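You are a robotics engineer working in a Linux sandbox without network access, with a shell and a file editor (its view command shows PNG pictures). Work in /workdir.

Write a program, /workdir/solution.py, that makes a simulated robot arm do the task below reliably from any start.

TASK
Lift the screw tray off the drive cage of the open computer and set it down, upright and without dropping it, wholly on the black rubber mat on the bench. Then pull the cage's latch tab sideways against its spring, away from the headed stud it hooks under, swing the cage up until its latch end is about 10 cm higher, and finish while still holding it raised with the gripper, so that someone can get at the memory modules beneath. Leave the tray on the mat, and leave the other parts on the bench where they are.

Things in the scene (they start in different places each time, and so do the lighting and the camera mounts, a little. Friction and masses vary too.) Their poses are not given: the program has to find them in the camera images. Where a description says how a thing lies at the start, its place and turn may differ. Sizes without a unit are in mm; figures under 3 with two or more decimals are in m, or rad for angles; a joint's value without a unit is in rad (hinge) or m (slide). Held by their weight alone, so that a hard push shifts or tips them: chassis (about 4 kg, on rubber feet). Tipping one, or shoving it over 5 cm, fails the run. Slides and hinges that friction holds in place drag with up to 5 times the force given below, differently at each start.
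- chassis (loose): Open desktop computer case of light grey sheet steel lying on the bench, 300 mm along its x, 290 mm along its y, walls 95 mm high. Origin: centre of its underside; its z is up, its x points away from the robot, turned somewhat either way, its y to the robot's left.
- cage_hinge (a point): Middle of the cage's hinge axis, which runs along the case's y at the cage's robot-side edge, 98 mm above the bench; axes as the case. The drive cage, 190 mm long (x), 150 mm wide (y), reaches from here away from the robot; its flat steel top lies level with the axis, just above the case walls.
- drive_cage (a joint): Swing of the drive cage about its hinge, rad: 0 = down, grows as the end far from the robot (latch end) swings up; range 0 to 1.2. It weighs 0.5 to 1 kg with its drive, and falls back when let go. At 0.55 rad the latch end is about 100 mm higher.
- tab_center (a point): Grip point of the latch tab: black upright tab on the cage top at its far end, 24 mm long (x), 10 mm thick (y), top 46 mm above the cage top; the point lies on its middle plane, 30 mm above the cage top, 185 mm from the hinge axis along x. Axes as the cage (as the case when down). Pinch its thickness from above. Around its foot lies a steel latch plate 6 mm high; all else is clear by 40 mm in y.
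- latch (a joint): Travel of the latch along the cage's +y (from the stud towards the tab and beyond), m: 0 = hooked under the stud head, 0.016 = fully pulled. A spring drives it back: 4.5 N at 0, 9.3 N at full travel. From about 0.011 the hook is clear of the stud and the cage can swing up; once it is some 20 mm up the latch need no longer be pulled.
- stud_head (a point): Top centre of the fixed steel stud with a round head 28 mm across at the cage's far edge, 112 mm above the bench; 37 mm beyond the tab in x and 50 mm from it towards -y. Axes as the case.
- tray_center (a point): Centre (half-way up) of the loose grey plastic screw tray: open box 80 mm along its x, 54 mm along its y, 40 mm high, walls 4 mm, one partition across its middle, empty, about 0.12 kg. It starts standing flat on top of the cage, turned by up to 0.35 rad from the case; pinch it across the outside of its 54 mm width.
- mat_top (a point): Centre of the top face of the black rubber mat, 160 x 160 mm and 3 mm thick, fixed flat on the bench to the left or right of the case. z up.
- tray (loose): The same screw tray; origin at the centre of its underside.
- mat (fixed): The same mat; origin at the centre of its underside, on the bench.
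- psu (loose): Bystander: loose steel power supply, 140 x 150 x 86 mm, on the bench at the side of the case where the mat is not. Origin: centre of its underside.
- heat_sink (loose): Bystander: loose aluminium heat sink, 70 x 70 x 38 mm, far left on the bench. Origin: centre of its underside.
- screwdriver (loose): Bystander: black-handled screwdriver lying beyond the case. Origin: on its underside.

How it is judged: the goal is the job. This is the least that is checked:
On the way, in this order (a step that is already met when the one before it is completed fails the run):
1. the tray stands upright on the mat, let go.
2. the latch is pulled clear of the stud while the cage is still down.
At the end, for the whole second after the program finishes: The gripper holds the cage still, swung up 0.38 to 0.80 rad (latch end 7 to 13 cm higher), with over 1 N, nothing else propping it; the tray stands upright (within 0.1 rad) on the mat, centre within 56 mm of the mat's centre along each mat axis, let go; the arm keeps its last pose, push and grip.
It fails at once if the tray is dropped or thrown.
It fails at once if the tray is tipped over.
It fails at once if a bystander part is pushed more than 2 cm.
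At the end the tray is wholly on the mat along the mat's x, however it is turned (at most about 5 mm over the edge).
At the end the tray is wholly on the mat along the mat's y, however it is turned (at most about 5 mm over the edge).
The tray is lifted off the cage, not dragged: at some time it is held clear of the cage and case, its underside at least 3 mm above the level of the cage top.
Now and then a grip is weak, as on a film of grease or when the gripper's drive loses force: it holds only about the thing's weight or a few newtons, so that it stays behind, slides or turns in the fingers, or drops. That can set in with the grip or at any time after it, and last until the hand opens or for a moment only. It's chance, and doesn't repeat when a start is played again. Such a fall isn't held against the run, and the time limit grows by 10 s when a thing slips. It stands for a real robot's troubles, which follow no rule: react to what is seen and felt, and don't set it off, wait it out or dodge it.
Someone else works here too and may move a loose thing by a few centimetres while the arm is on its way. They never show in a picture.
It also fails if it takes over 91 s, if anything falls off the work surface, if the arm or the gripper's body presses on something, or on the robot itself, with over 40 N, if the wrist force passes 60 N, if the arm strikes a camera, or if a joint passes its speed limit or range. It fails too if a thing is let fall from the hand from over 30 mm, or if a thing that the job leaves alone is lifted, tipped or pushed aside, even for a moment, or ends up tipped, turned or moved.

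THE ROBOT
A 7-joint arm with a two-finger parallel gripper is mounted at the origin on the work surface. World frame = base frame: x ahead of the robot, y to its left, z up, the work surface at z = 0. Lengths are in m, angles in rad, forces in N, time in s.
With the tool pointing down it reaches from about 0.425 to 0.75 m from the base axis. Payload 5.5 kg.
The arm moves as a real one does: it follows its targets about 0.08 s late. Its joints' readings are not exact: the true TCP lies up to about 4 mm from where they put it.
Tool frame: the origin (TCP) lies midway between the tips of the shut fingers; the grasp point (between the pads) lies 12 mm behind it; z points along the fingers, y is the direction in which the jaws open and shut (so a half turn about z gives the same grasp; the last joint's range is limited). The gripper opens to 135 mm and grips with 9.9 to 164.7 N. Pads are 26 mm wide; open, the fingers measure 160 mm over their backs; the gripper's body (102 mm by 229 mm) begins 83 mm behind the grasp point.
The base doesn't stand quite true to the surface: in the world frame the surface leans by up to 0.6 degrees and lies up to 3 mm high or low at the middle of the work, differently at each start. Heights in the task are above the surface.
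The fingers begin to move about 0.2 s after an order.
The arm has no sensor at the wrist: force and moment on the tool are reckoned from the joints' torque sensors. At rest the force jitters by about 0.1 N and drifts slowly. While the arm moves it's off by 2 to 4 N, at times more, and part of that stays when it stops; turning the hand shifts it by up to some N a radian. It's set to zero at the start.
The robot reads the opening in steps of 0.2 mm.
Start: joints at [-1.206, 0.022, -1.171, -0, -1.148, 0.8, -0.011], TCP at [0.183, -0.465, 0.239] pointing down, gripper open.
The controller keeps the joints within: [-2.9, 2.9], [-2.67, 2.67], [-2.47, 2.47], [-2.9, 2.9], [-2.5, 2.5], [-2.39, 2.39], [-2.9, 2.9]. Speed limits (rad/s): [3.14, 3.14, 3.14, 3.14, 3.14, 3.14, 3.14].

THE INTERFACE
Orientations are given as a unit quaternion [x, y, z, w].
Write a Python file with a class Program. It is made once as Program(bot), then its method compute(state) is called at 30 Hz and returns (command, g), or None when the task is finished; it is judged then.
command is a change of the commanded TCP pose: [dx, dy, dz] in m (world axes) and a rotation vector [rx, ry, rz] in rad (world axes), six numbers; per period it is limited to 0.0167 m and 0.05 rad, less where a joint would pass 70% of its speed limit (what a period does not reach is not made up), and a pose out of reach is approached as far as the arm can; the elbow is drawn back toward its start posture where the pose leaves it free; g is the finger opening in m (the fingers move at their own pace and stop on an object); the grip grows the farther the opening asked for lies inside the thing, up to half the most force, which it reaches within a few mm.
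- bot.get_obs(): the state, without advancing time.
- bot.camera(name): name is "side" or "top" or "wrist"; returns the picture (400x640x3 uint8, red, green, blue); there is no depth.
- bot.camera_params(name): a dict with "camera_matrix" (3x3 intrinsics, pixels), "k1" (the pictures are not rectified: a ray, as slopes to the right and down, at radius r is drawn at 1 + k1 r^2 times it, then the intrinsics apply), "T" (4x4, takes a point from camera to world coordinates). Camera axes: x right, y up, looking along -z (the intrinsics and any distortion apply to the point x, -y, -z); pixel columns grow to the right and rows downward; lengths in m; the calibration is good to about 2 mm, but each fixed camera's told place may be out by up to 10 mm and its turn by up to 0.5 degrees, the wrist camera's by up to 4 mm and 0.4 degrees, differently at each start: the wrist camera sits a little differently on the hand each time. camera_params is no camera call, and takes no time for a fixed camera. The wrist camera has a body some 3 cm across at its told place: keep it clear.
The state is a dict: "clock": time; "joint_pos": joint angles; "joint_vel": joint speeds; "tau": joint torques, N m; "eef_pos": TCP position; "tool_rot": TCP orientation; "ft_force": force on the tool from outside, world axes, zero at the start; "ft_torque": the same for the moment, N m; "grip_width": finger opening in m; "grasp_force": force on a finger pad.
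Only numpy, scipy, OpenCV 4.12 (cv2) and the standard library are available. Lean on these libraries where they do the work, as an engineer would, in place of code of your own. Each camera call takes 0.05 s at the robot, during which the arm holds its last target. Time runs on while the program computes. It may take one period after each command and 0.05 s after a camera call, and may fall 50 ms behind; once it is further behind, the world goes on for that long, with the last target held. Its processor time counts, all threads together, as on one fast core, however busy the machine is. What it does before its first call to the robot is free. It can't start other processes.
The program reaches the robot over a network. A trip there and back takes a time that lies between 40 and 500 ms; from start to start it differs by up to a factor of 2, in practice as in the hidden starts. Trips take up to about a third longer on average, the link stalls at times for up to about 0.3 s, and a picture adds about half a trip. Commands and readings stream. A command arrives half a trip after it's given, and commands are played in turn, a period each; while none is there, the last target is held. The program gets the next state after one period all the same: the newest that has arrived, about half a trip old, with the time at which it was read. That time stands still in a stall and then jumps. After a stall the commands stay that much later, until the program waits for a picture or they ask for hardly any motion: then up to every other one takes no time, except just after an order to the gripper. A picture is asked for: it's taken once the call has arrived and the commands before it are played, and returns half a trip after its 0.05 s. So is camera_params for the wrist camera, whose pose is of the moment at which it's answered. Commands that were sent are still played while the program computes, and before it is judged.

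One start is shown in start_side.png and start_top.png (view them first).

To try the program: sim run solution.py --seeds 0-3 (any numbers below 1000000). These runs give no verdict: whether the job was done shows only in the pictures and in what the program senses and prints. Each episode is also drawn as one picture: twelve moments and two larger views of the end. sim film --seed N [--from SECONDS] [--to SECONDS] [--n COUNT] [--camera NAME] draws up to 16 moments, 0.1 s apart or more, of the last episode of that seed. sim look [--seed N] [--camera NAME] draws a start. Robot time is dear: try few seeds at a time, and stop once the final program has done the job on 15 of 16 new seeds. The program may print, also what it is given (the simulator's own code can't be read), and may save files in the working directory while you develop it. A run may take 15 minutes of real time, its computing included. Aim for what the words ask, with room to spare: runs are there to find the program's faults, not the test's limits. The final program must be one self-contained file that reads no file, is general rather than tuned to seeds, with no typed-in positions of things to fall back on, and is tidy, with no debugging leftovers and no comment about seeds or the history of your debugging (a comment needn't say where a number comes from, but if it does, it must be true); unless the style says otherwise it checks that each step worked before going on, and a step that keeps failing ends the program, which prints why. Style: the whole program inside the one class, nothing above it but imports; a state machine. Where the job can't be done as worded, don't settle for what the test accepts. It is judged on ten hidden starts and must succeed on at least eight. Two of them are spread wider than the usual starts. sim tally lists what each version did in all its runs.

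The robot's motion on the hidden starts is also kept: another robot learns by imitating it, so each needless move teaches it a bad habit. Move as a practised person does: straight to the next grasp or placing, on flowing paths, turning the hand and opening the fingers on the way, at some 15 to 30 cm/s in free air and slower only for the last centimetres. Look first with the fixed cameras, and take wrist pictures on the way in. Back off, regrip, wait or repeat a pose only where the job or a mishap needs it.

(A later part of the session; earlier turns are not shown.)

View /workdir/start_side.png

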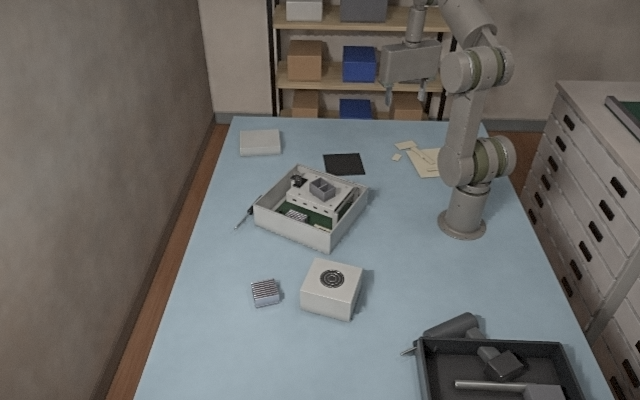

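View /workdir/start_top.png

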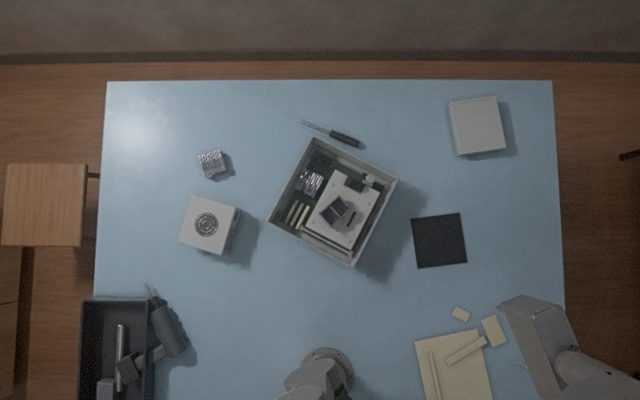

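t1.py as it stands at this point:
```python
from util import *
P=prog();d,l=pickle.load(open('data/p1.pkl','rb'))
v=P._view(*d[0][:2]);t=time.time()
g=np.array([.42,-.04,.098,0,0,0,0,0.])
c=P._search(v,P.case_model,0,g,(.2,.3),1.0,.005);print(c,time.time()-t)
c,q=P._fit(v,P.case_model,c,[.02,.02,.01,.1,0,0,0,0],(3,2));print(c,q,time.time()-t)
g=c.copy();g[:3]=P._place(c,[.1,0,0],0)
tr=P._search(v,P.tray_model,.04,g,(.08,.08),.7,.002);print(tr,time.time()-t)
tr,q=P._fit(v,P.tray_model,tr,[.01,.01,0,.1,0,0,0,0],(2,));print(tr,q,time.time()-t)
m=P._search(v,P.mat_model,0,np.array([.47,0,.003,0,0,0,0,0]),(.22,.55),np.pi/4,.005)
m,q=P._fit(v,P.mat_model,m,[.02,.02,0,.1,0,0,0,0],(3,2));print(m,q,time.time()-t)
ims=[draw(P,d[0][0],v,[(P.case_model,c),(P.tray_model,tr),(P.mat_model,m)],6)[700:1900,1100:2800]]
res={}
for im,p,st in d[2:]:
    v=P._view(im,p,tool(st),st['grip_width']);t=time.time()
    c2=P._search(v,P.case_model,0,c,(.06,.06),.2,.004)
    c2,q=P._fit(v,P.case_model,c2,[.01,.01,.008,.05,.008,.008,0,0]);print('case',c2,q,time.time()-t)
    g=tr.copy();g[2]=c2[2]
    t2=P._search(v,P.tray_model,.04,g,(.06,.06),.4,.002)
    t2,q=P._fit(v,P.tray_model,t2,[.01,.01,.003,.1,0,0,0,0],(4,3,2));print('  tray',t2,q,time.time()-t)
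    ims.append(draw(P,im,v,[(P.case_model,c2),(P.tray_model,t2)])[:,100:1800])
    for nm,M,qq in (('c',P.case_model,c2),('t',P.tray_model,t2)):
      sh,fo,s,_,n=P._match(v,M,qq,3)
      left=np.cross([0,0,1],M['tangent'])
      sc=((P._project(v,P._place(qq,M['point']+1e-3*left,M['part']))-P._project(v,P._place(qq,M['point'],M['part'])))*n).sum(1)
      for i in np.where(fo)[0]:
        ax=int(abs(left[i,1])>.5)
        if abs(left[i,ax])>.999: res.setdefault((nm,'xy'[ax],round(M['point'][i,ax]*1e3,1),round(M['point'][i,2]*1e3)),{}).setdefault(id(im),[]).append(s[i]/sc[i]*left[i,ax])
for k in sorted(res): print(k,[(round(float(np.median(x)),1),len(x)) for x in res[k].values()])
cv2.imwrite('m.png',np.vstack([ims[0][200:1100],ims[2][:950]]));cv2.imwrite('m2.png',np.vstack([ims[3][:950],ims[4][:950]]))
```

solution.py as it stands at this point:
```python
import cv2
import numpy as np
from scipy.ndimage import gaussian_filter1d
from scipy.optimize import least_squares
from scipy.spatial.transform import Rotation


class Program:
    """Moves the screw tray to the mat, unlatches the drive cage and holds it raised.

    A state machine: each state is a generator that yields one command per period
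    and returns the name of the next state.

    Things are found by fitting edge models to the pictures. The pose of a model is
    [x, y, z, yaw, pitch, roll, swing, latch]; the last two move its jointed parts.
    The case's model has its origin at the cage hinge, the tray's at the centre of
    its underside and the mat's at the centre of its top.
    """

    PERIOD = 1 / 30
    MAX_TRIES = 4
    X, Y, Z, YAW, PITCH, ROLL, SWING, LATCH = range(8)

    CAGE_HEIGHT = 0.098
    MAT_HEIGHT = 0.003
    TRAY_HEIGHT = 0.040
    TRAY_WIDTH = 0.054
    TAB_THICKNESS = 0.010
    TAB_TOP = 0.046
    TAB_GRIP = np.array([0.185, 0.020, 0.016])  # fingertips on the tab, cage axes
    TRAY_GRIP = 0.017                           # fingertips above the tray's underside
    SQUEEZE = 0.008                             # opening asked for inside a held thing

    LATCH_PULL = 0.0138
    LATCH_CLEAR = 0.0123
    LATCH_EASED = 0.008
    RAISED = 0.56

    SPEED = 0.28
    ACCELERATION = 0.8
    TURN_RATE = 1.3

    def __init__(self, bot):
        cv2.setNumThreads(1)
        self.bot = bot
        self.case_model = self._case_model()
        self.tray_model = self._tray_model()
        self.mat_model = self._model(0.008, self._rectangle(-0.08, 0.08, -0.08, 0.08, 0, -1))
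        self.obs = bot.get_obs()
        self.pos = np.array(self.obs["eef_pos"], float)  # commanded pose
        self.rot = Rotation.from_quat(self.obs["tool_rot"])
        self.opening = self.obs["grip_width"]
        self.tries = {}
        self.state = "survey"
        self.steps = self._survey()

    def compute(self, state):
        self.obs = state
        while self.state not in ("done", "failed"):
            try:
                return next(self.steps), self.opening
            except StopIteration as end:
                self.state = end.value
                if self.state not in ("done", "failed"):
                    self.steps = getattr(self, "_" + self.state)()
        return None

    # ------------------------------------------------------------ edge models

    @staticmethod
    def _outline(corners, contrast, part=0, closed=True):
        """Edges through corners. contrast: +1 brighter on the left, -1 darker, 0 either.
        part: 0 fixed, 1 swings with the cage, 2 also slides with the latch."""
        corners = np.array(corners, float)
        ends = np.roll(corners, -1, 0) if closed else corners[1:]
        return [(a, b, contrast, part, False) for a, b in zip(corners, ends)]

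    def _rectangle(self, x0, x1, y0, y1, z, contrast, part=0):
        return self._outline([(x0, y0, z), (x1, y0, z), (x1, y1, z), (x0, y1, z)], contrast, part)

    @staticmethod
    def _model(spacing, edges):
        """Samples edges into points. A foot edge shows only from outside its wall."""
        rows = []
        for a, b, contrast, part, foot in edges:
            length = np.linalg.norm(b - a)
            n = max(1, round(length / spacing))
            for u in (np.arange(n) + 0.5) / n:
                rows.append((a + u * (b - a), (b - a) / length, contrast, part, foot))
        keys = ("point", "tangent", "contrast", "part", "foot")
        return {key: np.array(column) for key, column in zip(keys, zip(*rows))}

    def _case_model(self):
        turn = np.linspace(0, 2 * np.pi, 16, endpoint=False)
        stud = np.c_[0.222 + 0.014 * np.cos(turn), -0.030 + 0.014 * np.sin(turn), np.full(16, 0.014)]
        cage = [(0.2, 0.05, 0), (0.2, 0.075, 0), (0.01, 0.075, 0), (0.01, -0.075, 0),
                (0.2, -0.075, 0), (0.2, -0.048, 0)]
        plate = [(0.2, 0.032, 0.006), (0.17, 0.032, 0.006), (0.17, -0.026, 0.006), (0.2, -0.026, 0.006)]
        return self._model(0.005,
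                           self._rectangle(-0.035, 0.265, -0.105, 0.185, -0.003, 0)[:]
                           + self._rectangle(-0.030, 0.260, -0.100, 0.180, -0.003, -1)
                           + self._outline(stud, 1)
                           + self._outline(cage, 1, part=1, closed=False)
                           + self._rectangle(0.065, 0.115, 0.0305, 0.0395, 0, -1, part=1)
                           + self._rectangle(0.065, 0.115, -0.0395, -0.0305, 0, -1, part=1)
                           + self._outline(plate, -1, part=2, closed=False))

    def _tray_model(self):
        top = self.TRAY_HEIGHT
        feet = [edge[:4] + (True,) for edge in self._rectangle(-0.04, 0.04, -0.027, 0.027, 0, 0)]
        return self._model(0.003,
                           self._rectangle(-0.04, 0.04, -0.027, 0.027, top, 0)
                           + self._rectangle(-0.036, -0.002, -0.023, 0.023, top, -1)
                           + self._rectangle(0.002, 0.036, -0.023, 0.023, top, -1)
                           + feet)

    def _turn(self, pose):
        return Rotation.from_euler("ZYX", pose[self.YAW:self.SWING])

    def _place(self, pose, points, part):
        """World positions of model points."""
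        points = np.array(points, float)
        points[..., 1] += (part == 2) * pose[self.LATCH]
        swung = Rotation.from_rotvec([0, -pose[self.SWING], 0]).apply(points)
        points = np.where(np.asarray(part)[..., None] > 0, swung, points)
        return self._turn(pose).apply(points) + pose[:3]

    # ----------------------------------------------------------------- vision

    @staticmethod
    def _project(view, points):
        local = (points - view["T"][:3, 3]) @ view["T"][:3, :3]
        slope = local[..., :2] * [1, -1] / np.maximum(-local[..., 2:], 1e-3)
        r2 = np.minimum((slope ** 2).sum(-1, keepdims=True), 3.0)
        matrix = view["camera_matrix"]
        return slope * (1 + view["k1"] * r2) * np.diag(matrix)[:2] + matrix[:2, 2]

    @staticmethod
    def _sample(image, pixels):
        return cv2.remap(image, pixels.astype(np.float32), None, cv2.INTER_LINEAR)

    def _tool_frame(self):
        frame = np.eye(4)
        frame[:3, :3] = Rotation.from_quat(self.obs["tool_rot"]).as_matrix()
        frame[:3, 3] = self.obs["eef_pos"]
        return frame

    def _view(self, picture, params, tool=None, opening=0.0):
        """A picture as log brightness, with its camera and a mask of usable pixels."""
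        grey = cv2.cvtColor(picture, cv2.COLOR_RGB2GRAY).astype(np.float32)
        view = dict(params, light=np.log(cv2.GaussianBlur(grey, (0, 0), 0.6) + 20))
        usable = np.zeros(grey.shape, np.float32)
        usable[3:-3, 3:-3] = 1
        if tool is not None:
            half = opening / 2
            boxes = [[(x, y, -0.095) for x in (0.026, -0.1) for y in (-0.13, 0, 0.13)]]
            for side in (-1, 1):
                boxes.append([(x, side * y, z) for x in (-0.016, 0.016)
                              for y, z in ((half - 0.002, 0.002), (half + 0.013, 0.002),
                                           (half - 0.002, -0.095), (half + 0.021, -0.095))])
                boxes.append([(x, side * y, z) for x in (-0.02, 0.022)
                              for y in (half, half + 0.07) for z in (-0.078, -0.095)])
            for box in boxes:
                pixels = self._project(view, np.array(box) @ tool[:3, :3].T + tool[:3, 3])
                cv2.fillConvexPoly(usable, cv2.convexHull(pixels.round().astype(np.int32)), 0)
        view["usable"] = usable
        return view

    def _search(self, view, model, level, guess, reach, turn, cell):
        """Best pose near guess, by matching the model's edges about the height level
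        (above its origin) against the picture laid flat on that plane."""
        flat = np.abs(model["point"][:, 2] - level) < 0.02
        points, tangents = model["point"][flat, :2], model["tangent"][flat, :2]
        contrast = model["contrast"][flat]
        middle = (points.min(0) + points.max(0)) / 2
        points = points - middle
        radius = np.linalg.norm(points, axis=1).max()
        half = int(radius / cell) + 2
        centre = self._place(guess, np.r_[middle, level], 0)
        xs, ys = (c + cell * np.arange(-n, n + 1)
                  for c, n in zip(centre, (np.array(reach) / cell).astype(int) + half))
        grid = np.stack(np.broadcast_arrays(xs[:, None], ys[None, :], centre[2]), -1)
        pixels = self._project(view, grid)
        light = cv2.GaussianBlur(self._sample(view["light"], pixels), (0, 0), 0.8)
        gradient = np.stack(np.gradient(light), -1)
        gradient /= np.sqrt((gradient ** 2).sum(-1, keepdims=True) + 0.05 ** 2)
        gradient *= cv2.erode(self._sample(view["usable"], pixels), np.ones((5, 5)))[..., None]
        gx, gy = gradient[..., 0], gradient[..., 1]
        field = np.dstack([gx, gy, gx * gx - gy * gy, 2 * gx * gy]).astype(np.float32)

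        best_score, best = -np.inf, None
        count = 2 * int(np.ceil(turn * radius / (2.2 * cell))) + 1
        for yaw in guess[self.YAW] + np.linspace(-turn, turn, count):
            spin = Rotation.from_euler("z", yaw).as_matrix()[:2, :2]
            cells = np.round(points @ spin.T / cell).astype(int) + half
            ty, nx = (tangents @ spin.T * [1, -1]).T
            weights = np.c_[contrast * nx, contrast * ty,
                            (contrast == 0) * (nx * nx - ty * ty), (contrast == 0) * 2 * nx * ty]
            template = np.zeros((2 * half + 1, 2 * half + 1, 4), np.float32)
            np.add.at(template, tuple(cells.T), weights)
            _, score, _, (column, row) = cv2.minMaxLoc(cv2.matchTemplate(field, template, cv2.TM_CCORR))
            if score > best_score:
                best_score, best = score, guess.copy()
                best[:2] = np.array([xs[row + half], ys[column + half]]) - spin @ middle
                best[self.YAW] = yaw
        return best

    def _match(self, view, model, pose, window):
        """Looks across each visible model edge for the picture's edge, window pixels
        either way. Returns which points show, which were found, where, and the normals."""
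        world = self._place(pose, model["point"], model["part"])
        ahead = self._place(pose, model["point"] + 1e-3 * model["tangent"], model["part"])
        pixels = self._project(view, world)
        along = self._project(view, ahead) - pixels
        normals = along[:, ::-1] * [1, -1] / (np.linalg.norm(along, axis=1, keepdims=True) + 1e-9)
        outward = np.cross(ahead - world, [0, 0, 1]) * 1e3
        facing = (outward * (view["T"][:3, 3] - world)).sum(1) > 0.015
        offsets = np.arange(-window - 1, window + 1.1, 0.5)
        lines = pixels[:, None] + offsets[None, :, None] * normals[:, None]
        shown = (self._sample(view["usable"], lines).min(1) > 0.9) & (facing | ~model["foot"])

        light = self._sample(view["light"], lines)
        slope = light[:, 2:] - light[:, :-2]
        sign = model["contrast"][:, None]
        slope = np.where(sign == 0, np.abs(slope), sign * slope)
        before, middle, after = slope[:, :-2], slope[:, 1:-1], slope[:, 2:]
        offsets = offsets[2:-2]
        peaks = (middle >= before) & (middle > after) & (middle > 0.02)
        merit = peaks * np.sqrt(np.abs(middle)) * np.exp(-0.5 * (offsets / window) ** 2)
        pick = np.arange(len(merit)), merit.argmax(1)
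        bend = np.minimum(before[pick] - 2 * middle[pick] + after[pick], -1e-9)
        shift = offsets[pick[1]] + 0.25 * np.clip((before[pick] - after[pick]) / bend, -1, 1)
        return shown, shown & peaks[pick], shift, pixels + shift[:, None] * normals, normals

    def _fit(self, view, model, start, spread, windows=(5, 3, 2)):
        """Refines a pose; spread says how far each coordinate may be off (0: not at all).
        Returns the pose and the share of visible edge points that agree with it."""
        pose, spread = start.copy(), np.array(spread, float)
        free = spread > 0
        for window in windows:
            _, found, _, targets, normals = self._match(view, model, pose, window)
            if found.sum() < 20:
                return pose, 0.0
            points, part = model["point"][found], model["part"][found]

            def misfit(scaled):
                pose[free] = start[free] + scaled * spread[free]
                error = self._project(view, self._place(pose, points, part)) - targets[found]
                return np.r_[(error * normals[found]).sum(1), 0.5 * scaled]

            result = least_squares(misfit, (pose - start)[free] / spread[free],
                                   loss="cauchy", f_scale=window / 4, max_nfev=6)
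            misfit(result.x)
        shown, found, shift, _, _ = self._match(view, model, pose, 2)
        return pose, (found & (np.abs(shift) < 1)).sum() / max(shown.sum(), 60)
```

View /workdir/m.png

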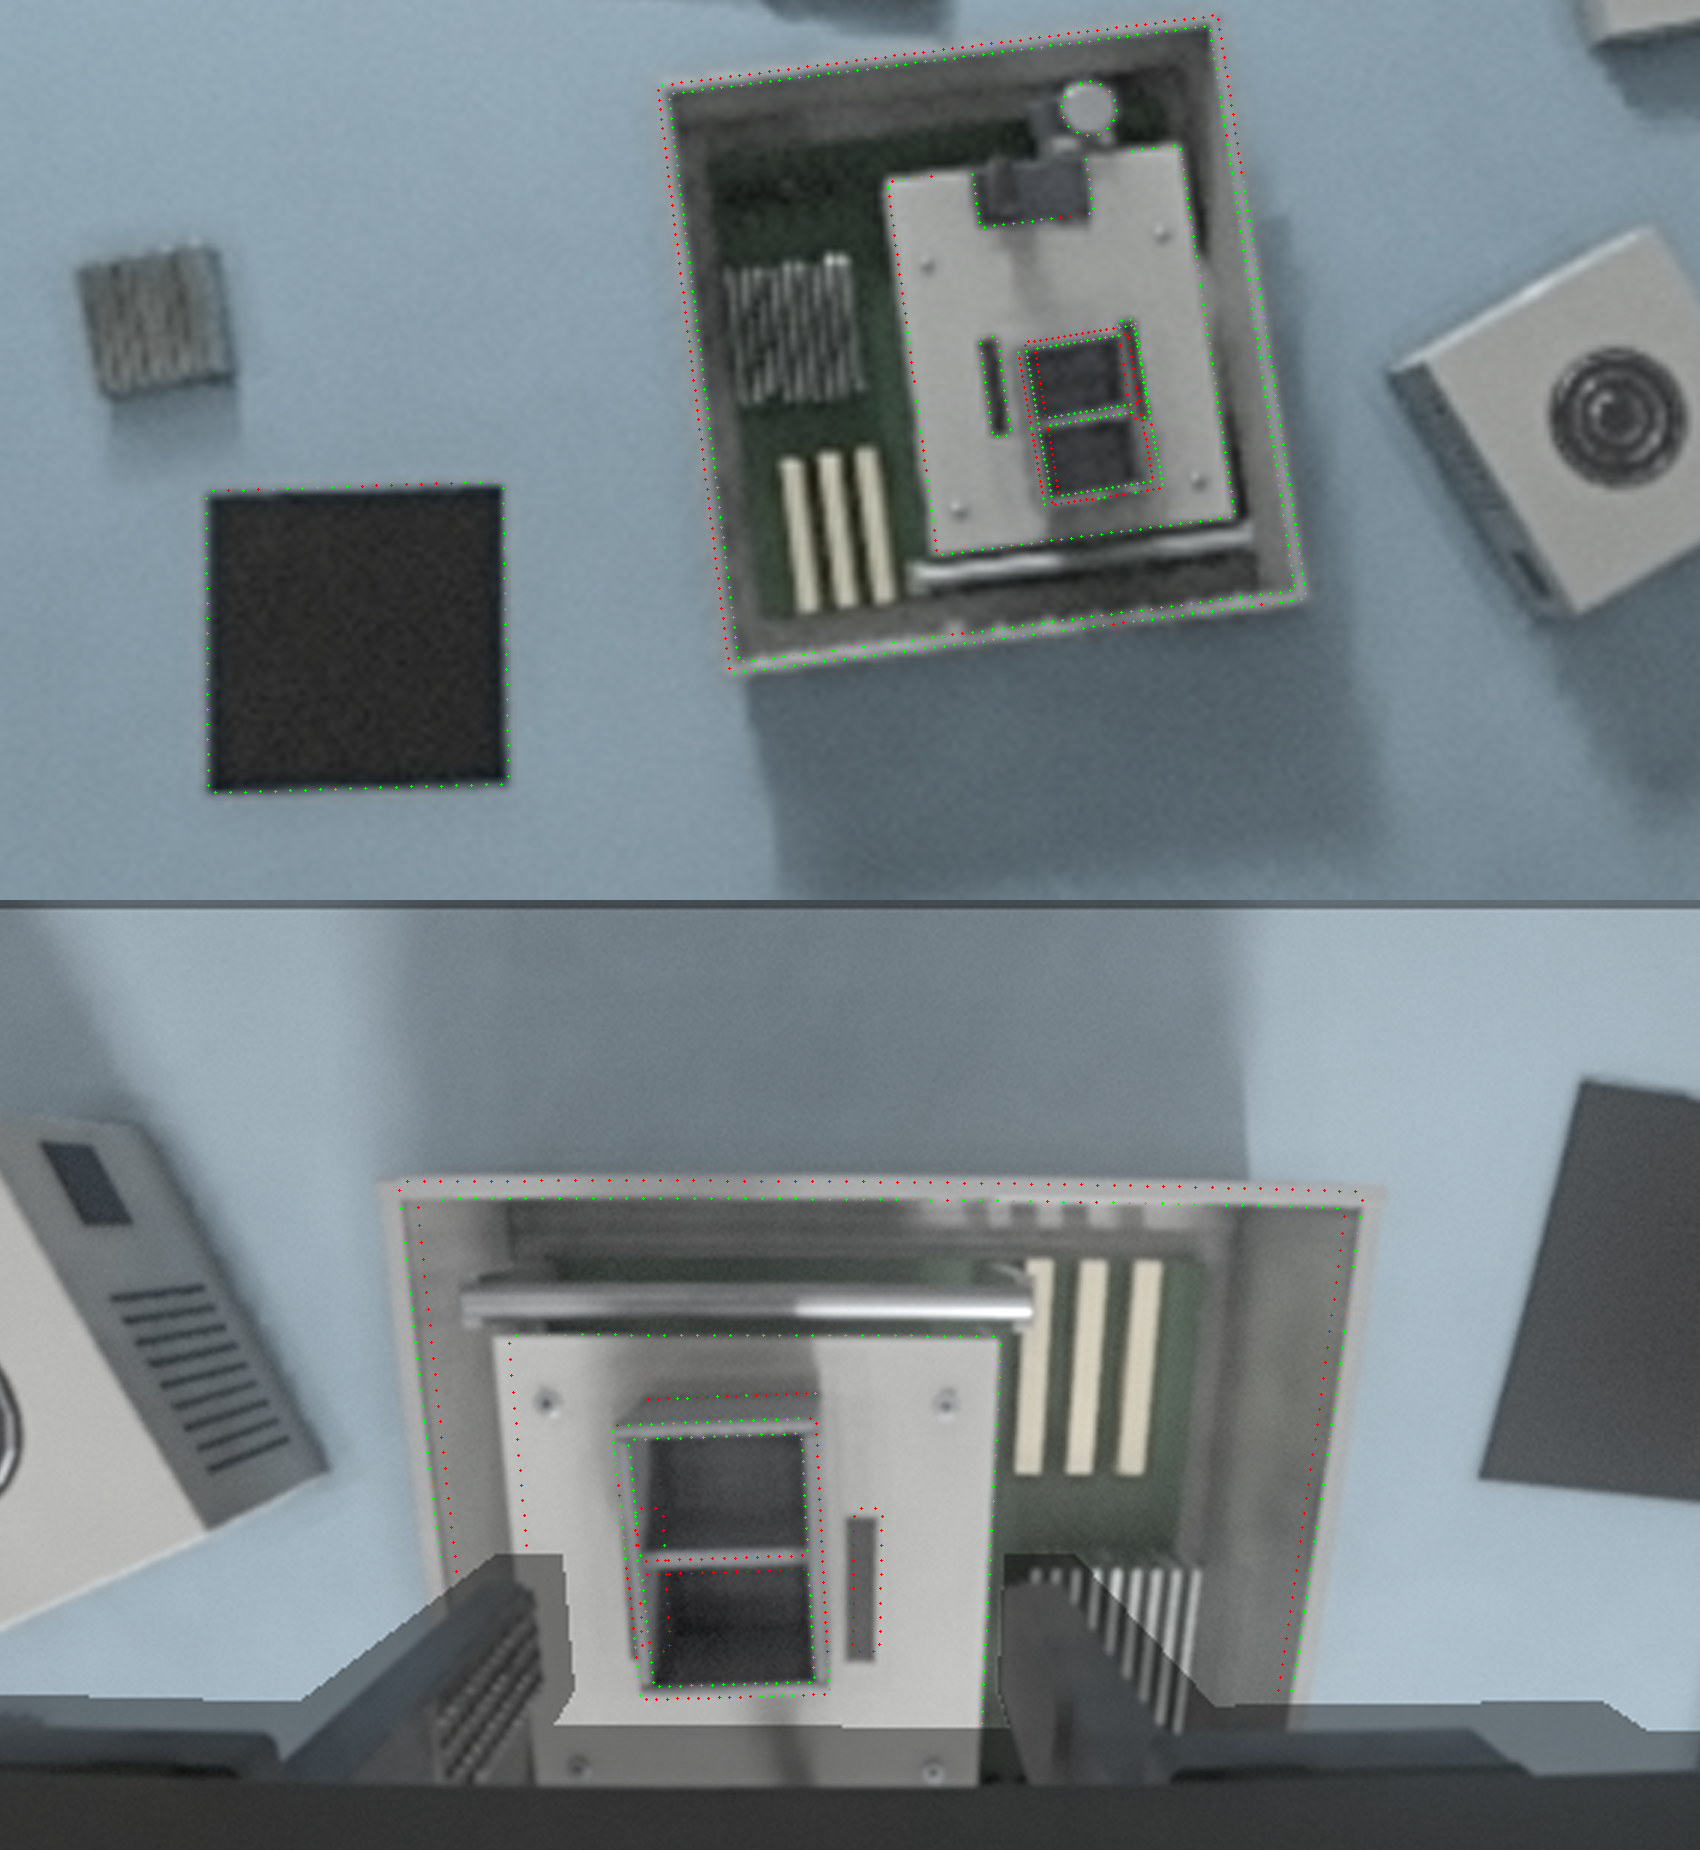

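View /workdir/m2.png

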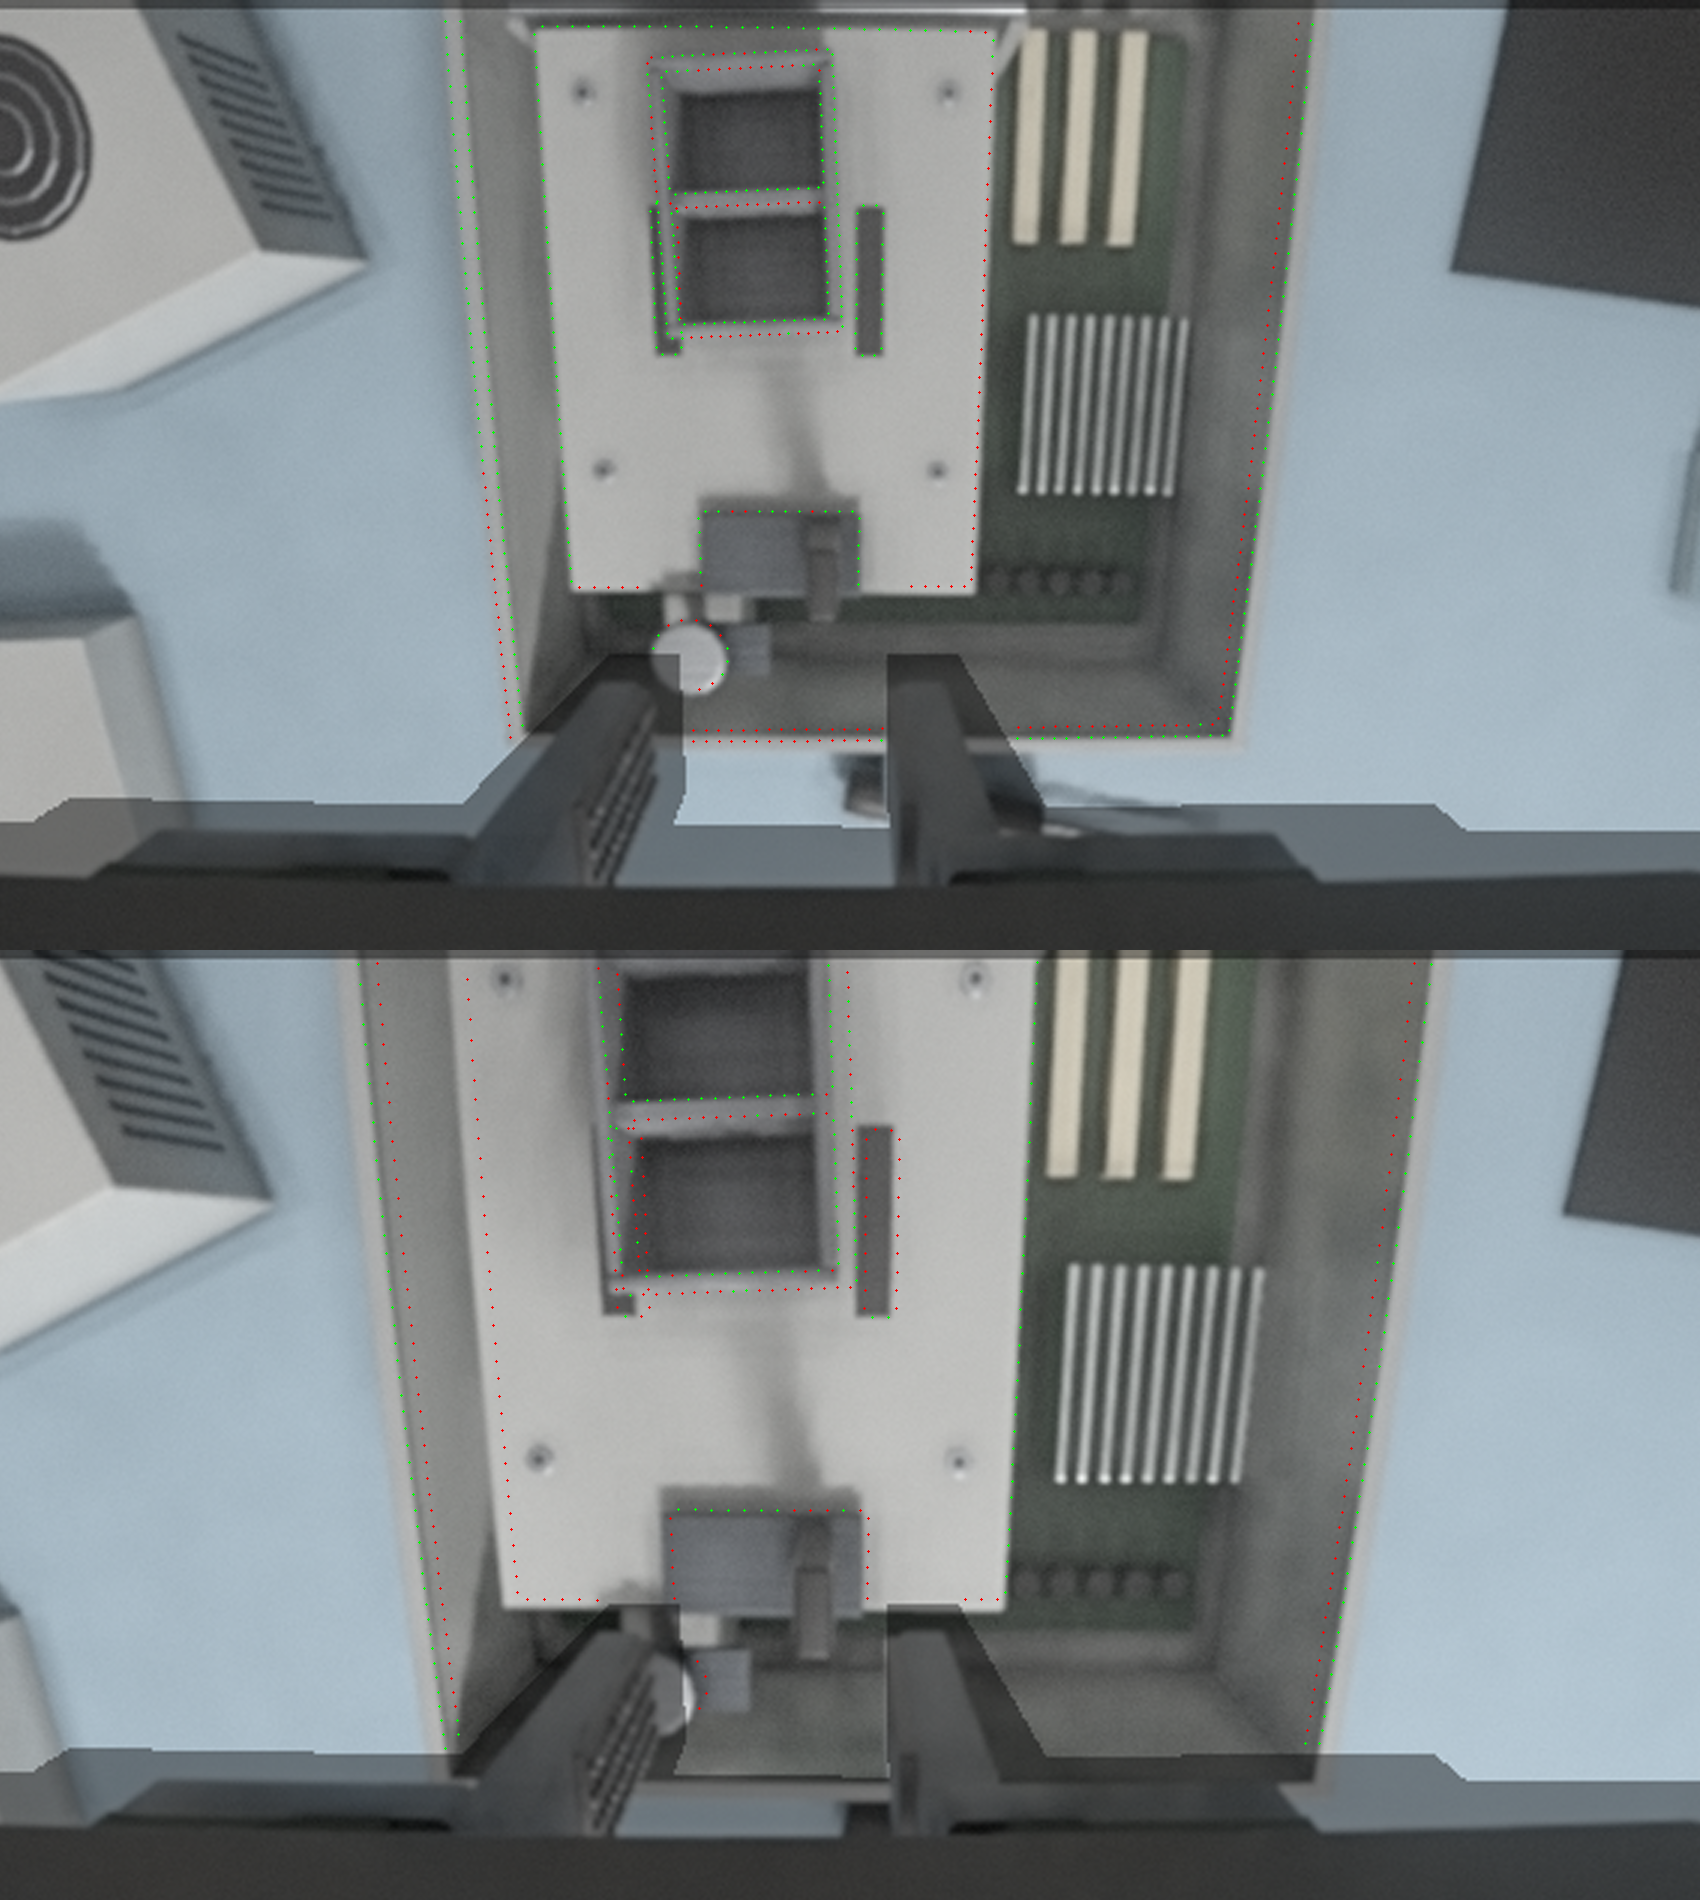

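```bash
cd /workdir; python3 - <<'E'
s=open('solution.py').read()
s=s.replace("""                           self._rectangle(-0.035, 0.265, -0.105, 0.185, -0.003, 0)[:]
                           + self._rectangle(-0.030""","""                           self._rectangle(-0.030""")
a=s.index("        gradient = np.stack(np.gradient(light), -1)");b=s.index("    def _match")
s=s[:a]+'''        along_x, along_y = np.gradient(light)
        gradient = along_x + 1j * along_y
        gradient /= np.hypot(np.abs(gradient), 0.25)
        gradient *= cv2.erode(self._sample(view["usable"], pixels), np.ones((5, 5)))
        # Squaring a direction drops its sign, for edges of either contrast.
        shape = [fft.next_fast_len(n) for n in gradient.shape]
        field = fft.fft2(np.array([gradient, gradient ** 2], np.complex64), shape)

        best_score, best = -np.inf, None
        count = 2 * int(np.ceil(turn * radius / (2.2 * cell))) + 1
        for yaw in guess[self.YAW] + np.linspace(-turn, turn, count):
            spin = np.exp(1j * yaw)
            cells = points * spin / cell + half * (1 + 1j)
            cells = cells.real.round().astype(int), cells.imag.round().astype(int)
            template = np.zeros((2, *shape), np.complex64)
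            np.add.at(template[0], cells, contrast * normals * spin)
            np.add.at(template[1], cells, (contrast == 0) * (normals * spin) ** 2)
            scores = fft.ifft2((field * fft.fft2(template).conj()).sum(0)).real
            scores = scores[:len(xs) - 2 * half, :len(ys) - 2 * half]
            row, column = np.unravel_index(scores.argmax(), scores.shape)
            if scores[row, column] > best_score:
                best_score, best = scores[row, column], guess.copy()
                origin = xs[row + half] + 1j * ys[column + half] - spin * middle
                best[[self.X, self.Y, self.YAW]] = origin.real, origin.imag, yaw
        return best

'''+s[b:]
a=s.index("        points, tangents = model");b=s.index("        xs, ys = (c")
s=s[:a]+'''        points = model["point"][flat, :2] @ [1, 1j]
        normals = model["tangent"][flat, :2] @ [1j, -1]
        contrast = model["contrast"][flat]
        middle = points.mean()
        points = points - middle
        radius = np.abs(points).max()
        half = int(radius / cell) + 2
        centre = self._place(guess, [middle.real, middle.imag, level], 0)
'''+s[b:]
s=s.replace("from scipy.ndimage","from scipy import fft\nfrom scipy.ndimage")
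s=s.replace("light=np.log(cv2.GaussianBlur(grey, (0, 0), 0.6) + 20)","light=np.sqrt(cv2.GaussianBlur(grey, (0, 0), 0.6) + 10)").replace("as log brightness","as root brightness")
s=s.replace("middle > 0.02","middle > 0.1").replace("(0.026, -0.1)","(0.022, -0.1)").replace("(-0.016, 0.016)","(-0.013, 0.013)").replace("(-0.02, 0.022)","(-0.02, 0.019)")
s=s.replace("""                           + self._rectangle(-0.036, -0.002, -0.023, 0.023, top, -1)
                           + self._rectangle(0.002, 0.036, -0.023, 0.023, top, -1)
""","""                           + self._rectangle(-0.036, 0.036, -0.023, 0.023, top, -1)
                           + self._rectangle(-0.002, 0.002, -0.023, 0.023, 0.034, 1)[1::2]
""")
s=s.replace("windows=(5, 3, 2)","windows=(7, 3, 2)")
open('solution.py','w').write(s)
E
sed -i 's/\[.02,.02,.01,.1,0,0,0,0\]/[.02,.02,0,.1,0,0,0,0]/' t1.py; python3 t1.py
```

```text
[ 0.4126 -0.1011  0.098   0.1     0.      0.      0.      0.    ] 0.15894794464111328
[ 0.4089 -0.1069  0.098   0.1054  0.      0.      0.      0.    ] 0.9629629629629629 0.18839120864868164
[ 0.4763 -0.1064  0.098   0.1054  0.      0.      0.      0.    ] 0.21995759010314941
[ 0.4764 -0.1073  0.098   0.1386  0.      0.      0.      0.    ] 0.5333333333333333 0.2374882698059082
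[0.3735 0.2736 0.003  0.0102 0.     0.     0.     0.    ] 1.0 0.34378981590270996
case [ 0.4143 -0.1232  0.1007  0.1043  0.0075 -0.0044  0.      0.    ] 0.8255813953488372 0.10665225982666016
  tray [ 0.482  -0.1193  0.0963  0.1447  0.      0.      0.      0.    ] 0.7824074074074074 0.17118096351623535
case [ 0.414  -0.1238  0.1006  0.1025  0.0064 -0.0019  0.      0.    ] 0.8412017167381974 0.08857083320617676
  tray [ 0.4815 -0.1197  0.0976  0.1466  0.      0.      0.      0.    ] 0.6990740740740741 0.1560969352722168
case [ 0.4129 -0.1246  0.1032  0.1043  0.0137 -0.0043  0.      0.    ] 0.9437869822485208 0.09980988502502441
  tray [ 0.4802 -0.1204  0.0993  0.1452  0.      0.      0.      0.    ] 0.7070707070707071 0.17518186569213867
case [ 0.4139 -0.1238  0.1015  0.1046  0.0121 -0.0021  0.      0.    ] 0.8914728682170543 0.09915518760681152
  tray [ 0.4835 -0.1149  0.102   0.1428  0.      0.      0.      0.    ] 0.6265822784810127 0.16790246963500977
case [ 0.4131 -0.125   0.1009  0.1021  0.0136 -0.0028  0.      0.    ] 0.8722627737226277 0.09793877601623535
  tray [ 0.4804 -0.1208  0.0979  0.1416  0.      0.      0.      0.    ] 0.7333333333333333 0.16328763961791992
('c', 'x', np.float64(-30.0), -3) [(0.1, 56), (0.3, 56)]
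('c', 'x', np.float64(10.0), 0) [(-1.5, 30), (-0.9, 30), (0.0, 30)]
('c', 'x', np.float64(65.0), 0) [(-0.5, 3), (-0.0, 2), (0.4, 3), (0.3, 3)]
('c', 'x', np.float64(115.0), 0) [(-1.9, 4), (-1.2, 3), (-0.8, 4), (-0.8, 4), (-1.4, 4)]
('c', 'x', np.float64(170.0), 6) [(-1.3, 10), (-2.1, 12), (-3.0, 2)]
('c', 'x', np.float64(200.0), 0) [(0.9, 10), (0.4, 7), (0.2, 10)]
('c', 'x', np.float64(260.0), -3) [(0.0, 35), (-0.2, 14), (0.0, 56)]
('c', 'y', np.float64(-100.0), -3) [(-0.0, 38), (0.0, 25), (-0.0, 51), (0.0, 46), (0.0, 38)]
('c', 'y', np.float64(-75.0), 0) [(-0.1, 30), (-0.1, 14), (-0.0, 38), (0.0, 35), (0.0, 26)]
('c', 'y', np.float64(-39.5), 0) [(0.0, 10), (-0.5, 10), (-0.0, 10), (-0.6, 10), (-1.0, 9)]
('c', 'y', np.float64(-30.5), 0) [(-3.9, 4), (1.0, 1), (-0.3, 3), (0.0, 3), (0.4, 2)]
('c', 'y', np.float64(-26.0), 6) [(0.3, 5), (0.6, 5), (0.4, 6)]
('c', 'y', np.float64(30.5), 0) [(-0.2, 10), (-0.2, 10), (-0.4, 10), (-0.5, 10), (-0.5, 9)]
('c', 'y', np.float64(32.0), 6) [(0.1, 6), (0.4, 6), (0.9, 5)]
('c', 'y', np.float64(39.5), 0) [(-0.6, 10), (-0.2, 10), (-0.2, 10), (-0.3, 10), (-0.1, 9)]
('c', 'y', np.float64(75.0), 0) [(0.4, 29), (0.3, 27), (0.3, 38), (0.2, 35), (0.2, 26)]
('c', 'y', np.float64(180.0), -3) [(-0.0, 27), (-0.0, 33), (-0.0, 52), (-0.0, 47), (-0.1, 38)]
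('t', 'x', np.float64(-40.0), 0) [(-1.4, 18), (0.9, 18)]
('t', 'x', np.float64(-40.0), 40) [(0.1, 18), (0.4, 18), (0.4, 18)]
('t', 'x', np.float64(-36.0), 40) [(0.0, 15), (-0.2, 15), (0.2, 10)]
('t', 'x', np.float64(-2.0), 34) [(-0.6, 15), (-0.6, 15), (-1.2, 15), (-0.2, 7)]
('t', 'x', np.float64(2.0), 34) [(1.0, 15), (0.6, 15), (2.4, 15), (0.5, 14), (0.0, 15)]
('t', 'x', np.float64(36.0), 40) [(0.1, 15), (-0.2, 15), (-0.2, 15), (-0.3, 5), (0.0, 15)]
('t', 'x', np.float64(40.0), 40) [(-3.7, 14), (-0.2, 6), (0.4, 5), (-0.1, 9), (-1.4, 13)]
('t', 'y', np.float64(-27.0), 40) [(-0.1, 25), (-0.6, 27), (-0.1, 27), (-0.0, 23), (0.2, 15)]
('t', 'y', np.float64(-23.0), 40) [(0.5, 23), (-0.0, 24), (-0.3, 24), (0.6, 20), (-0.5, 14)]
('t', 'y', np.float64(23.0), 40) [(-0.1, 24), (0.0, 24), (-0.0, 24), (-0.0, 23), (-0.0, 13)]
('t', 'y', np.float64(27.0), 40) [(-0.2, 20), (1.1, 27), (0.4, 27), (0.2, 24), (0.6, 14)]
```

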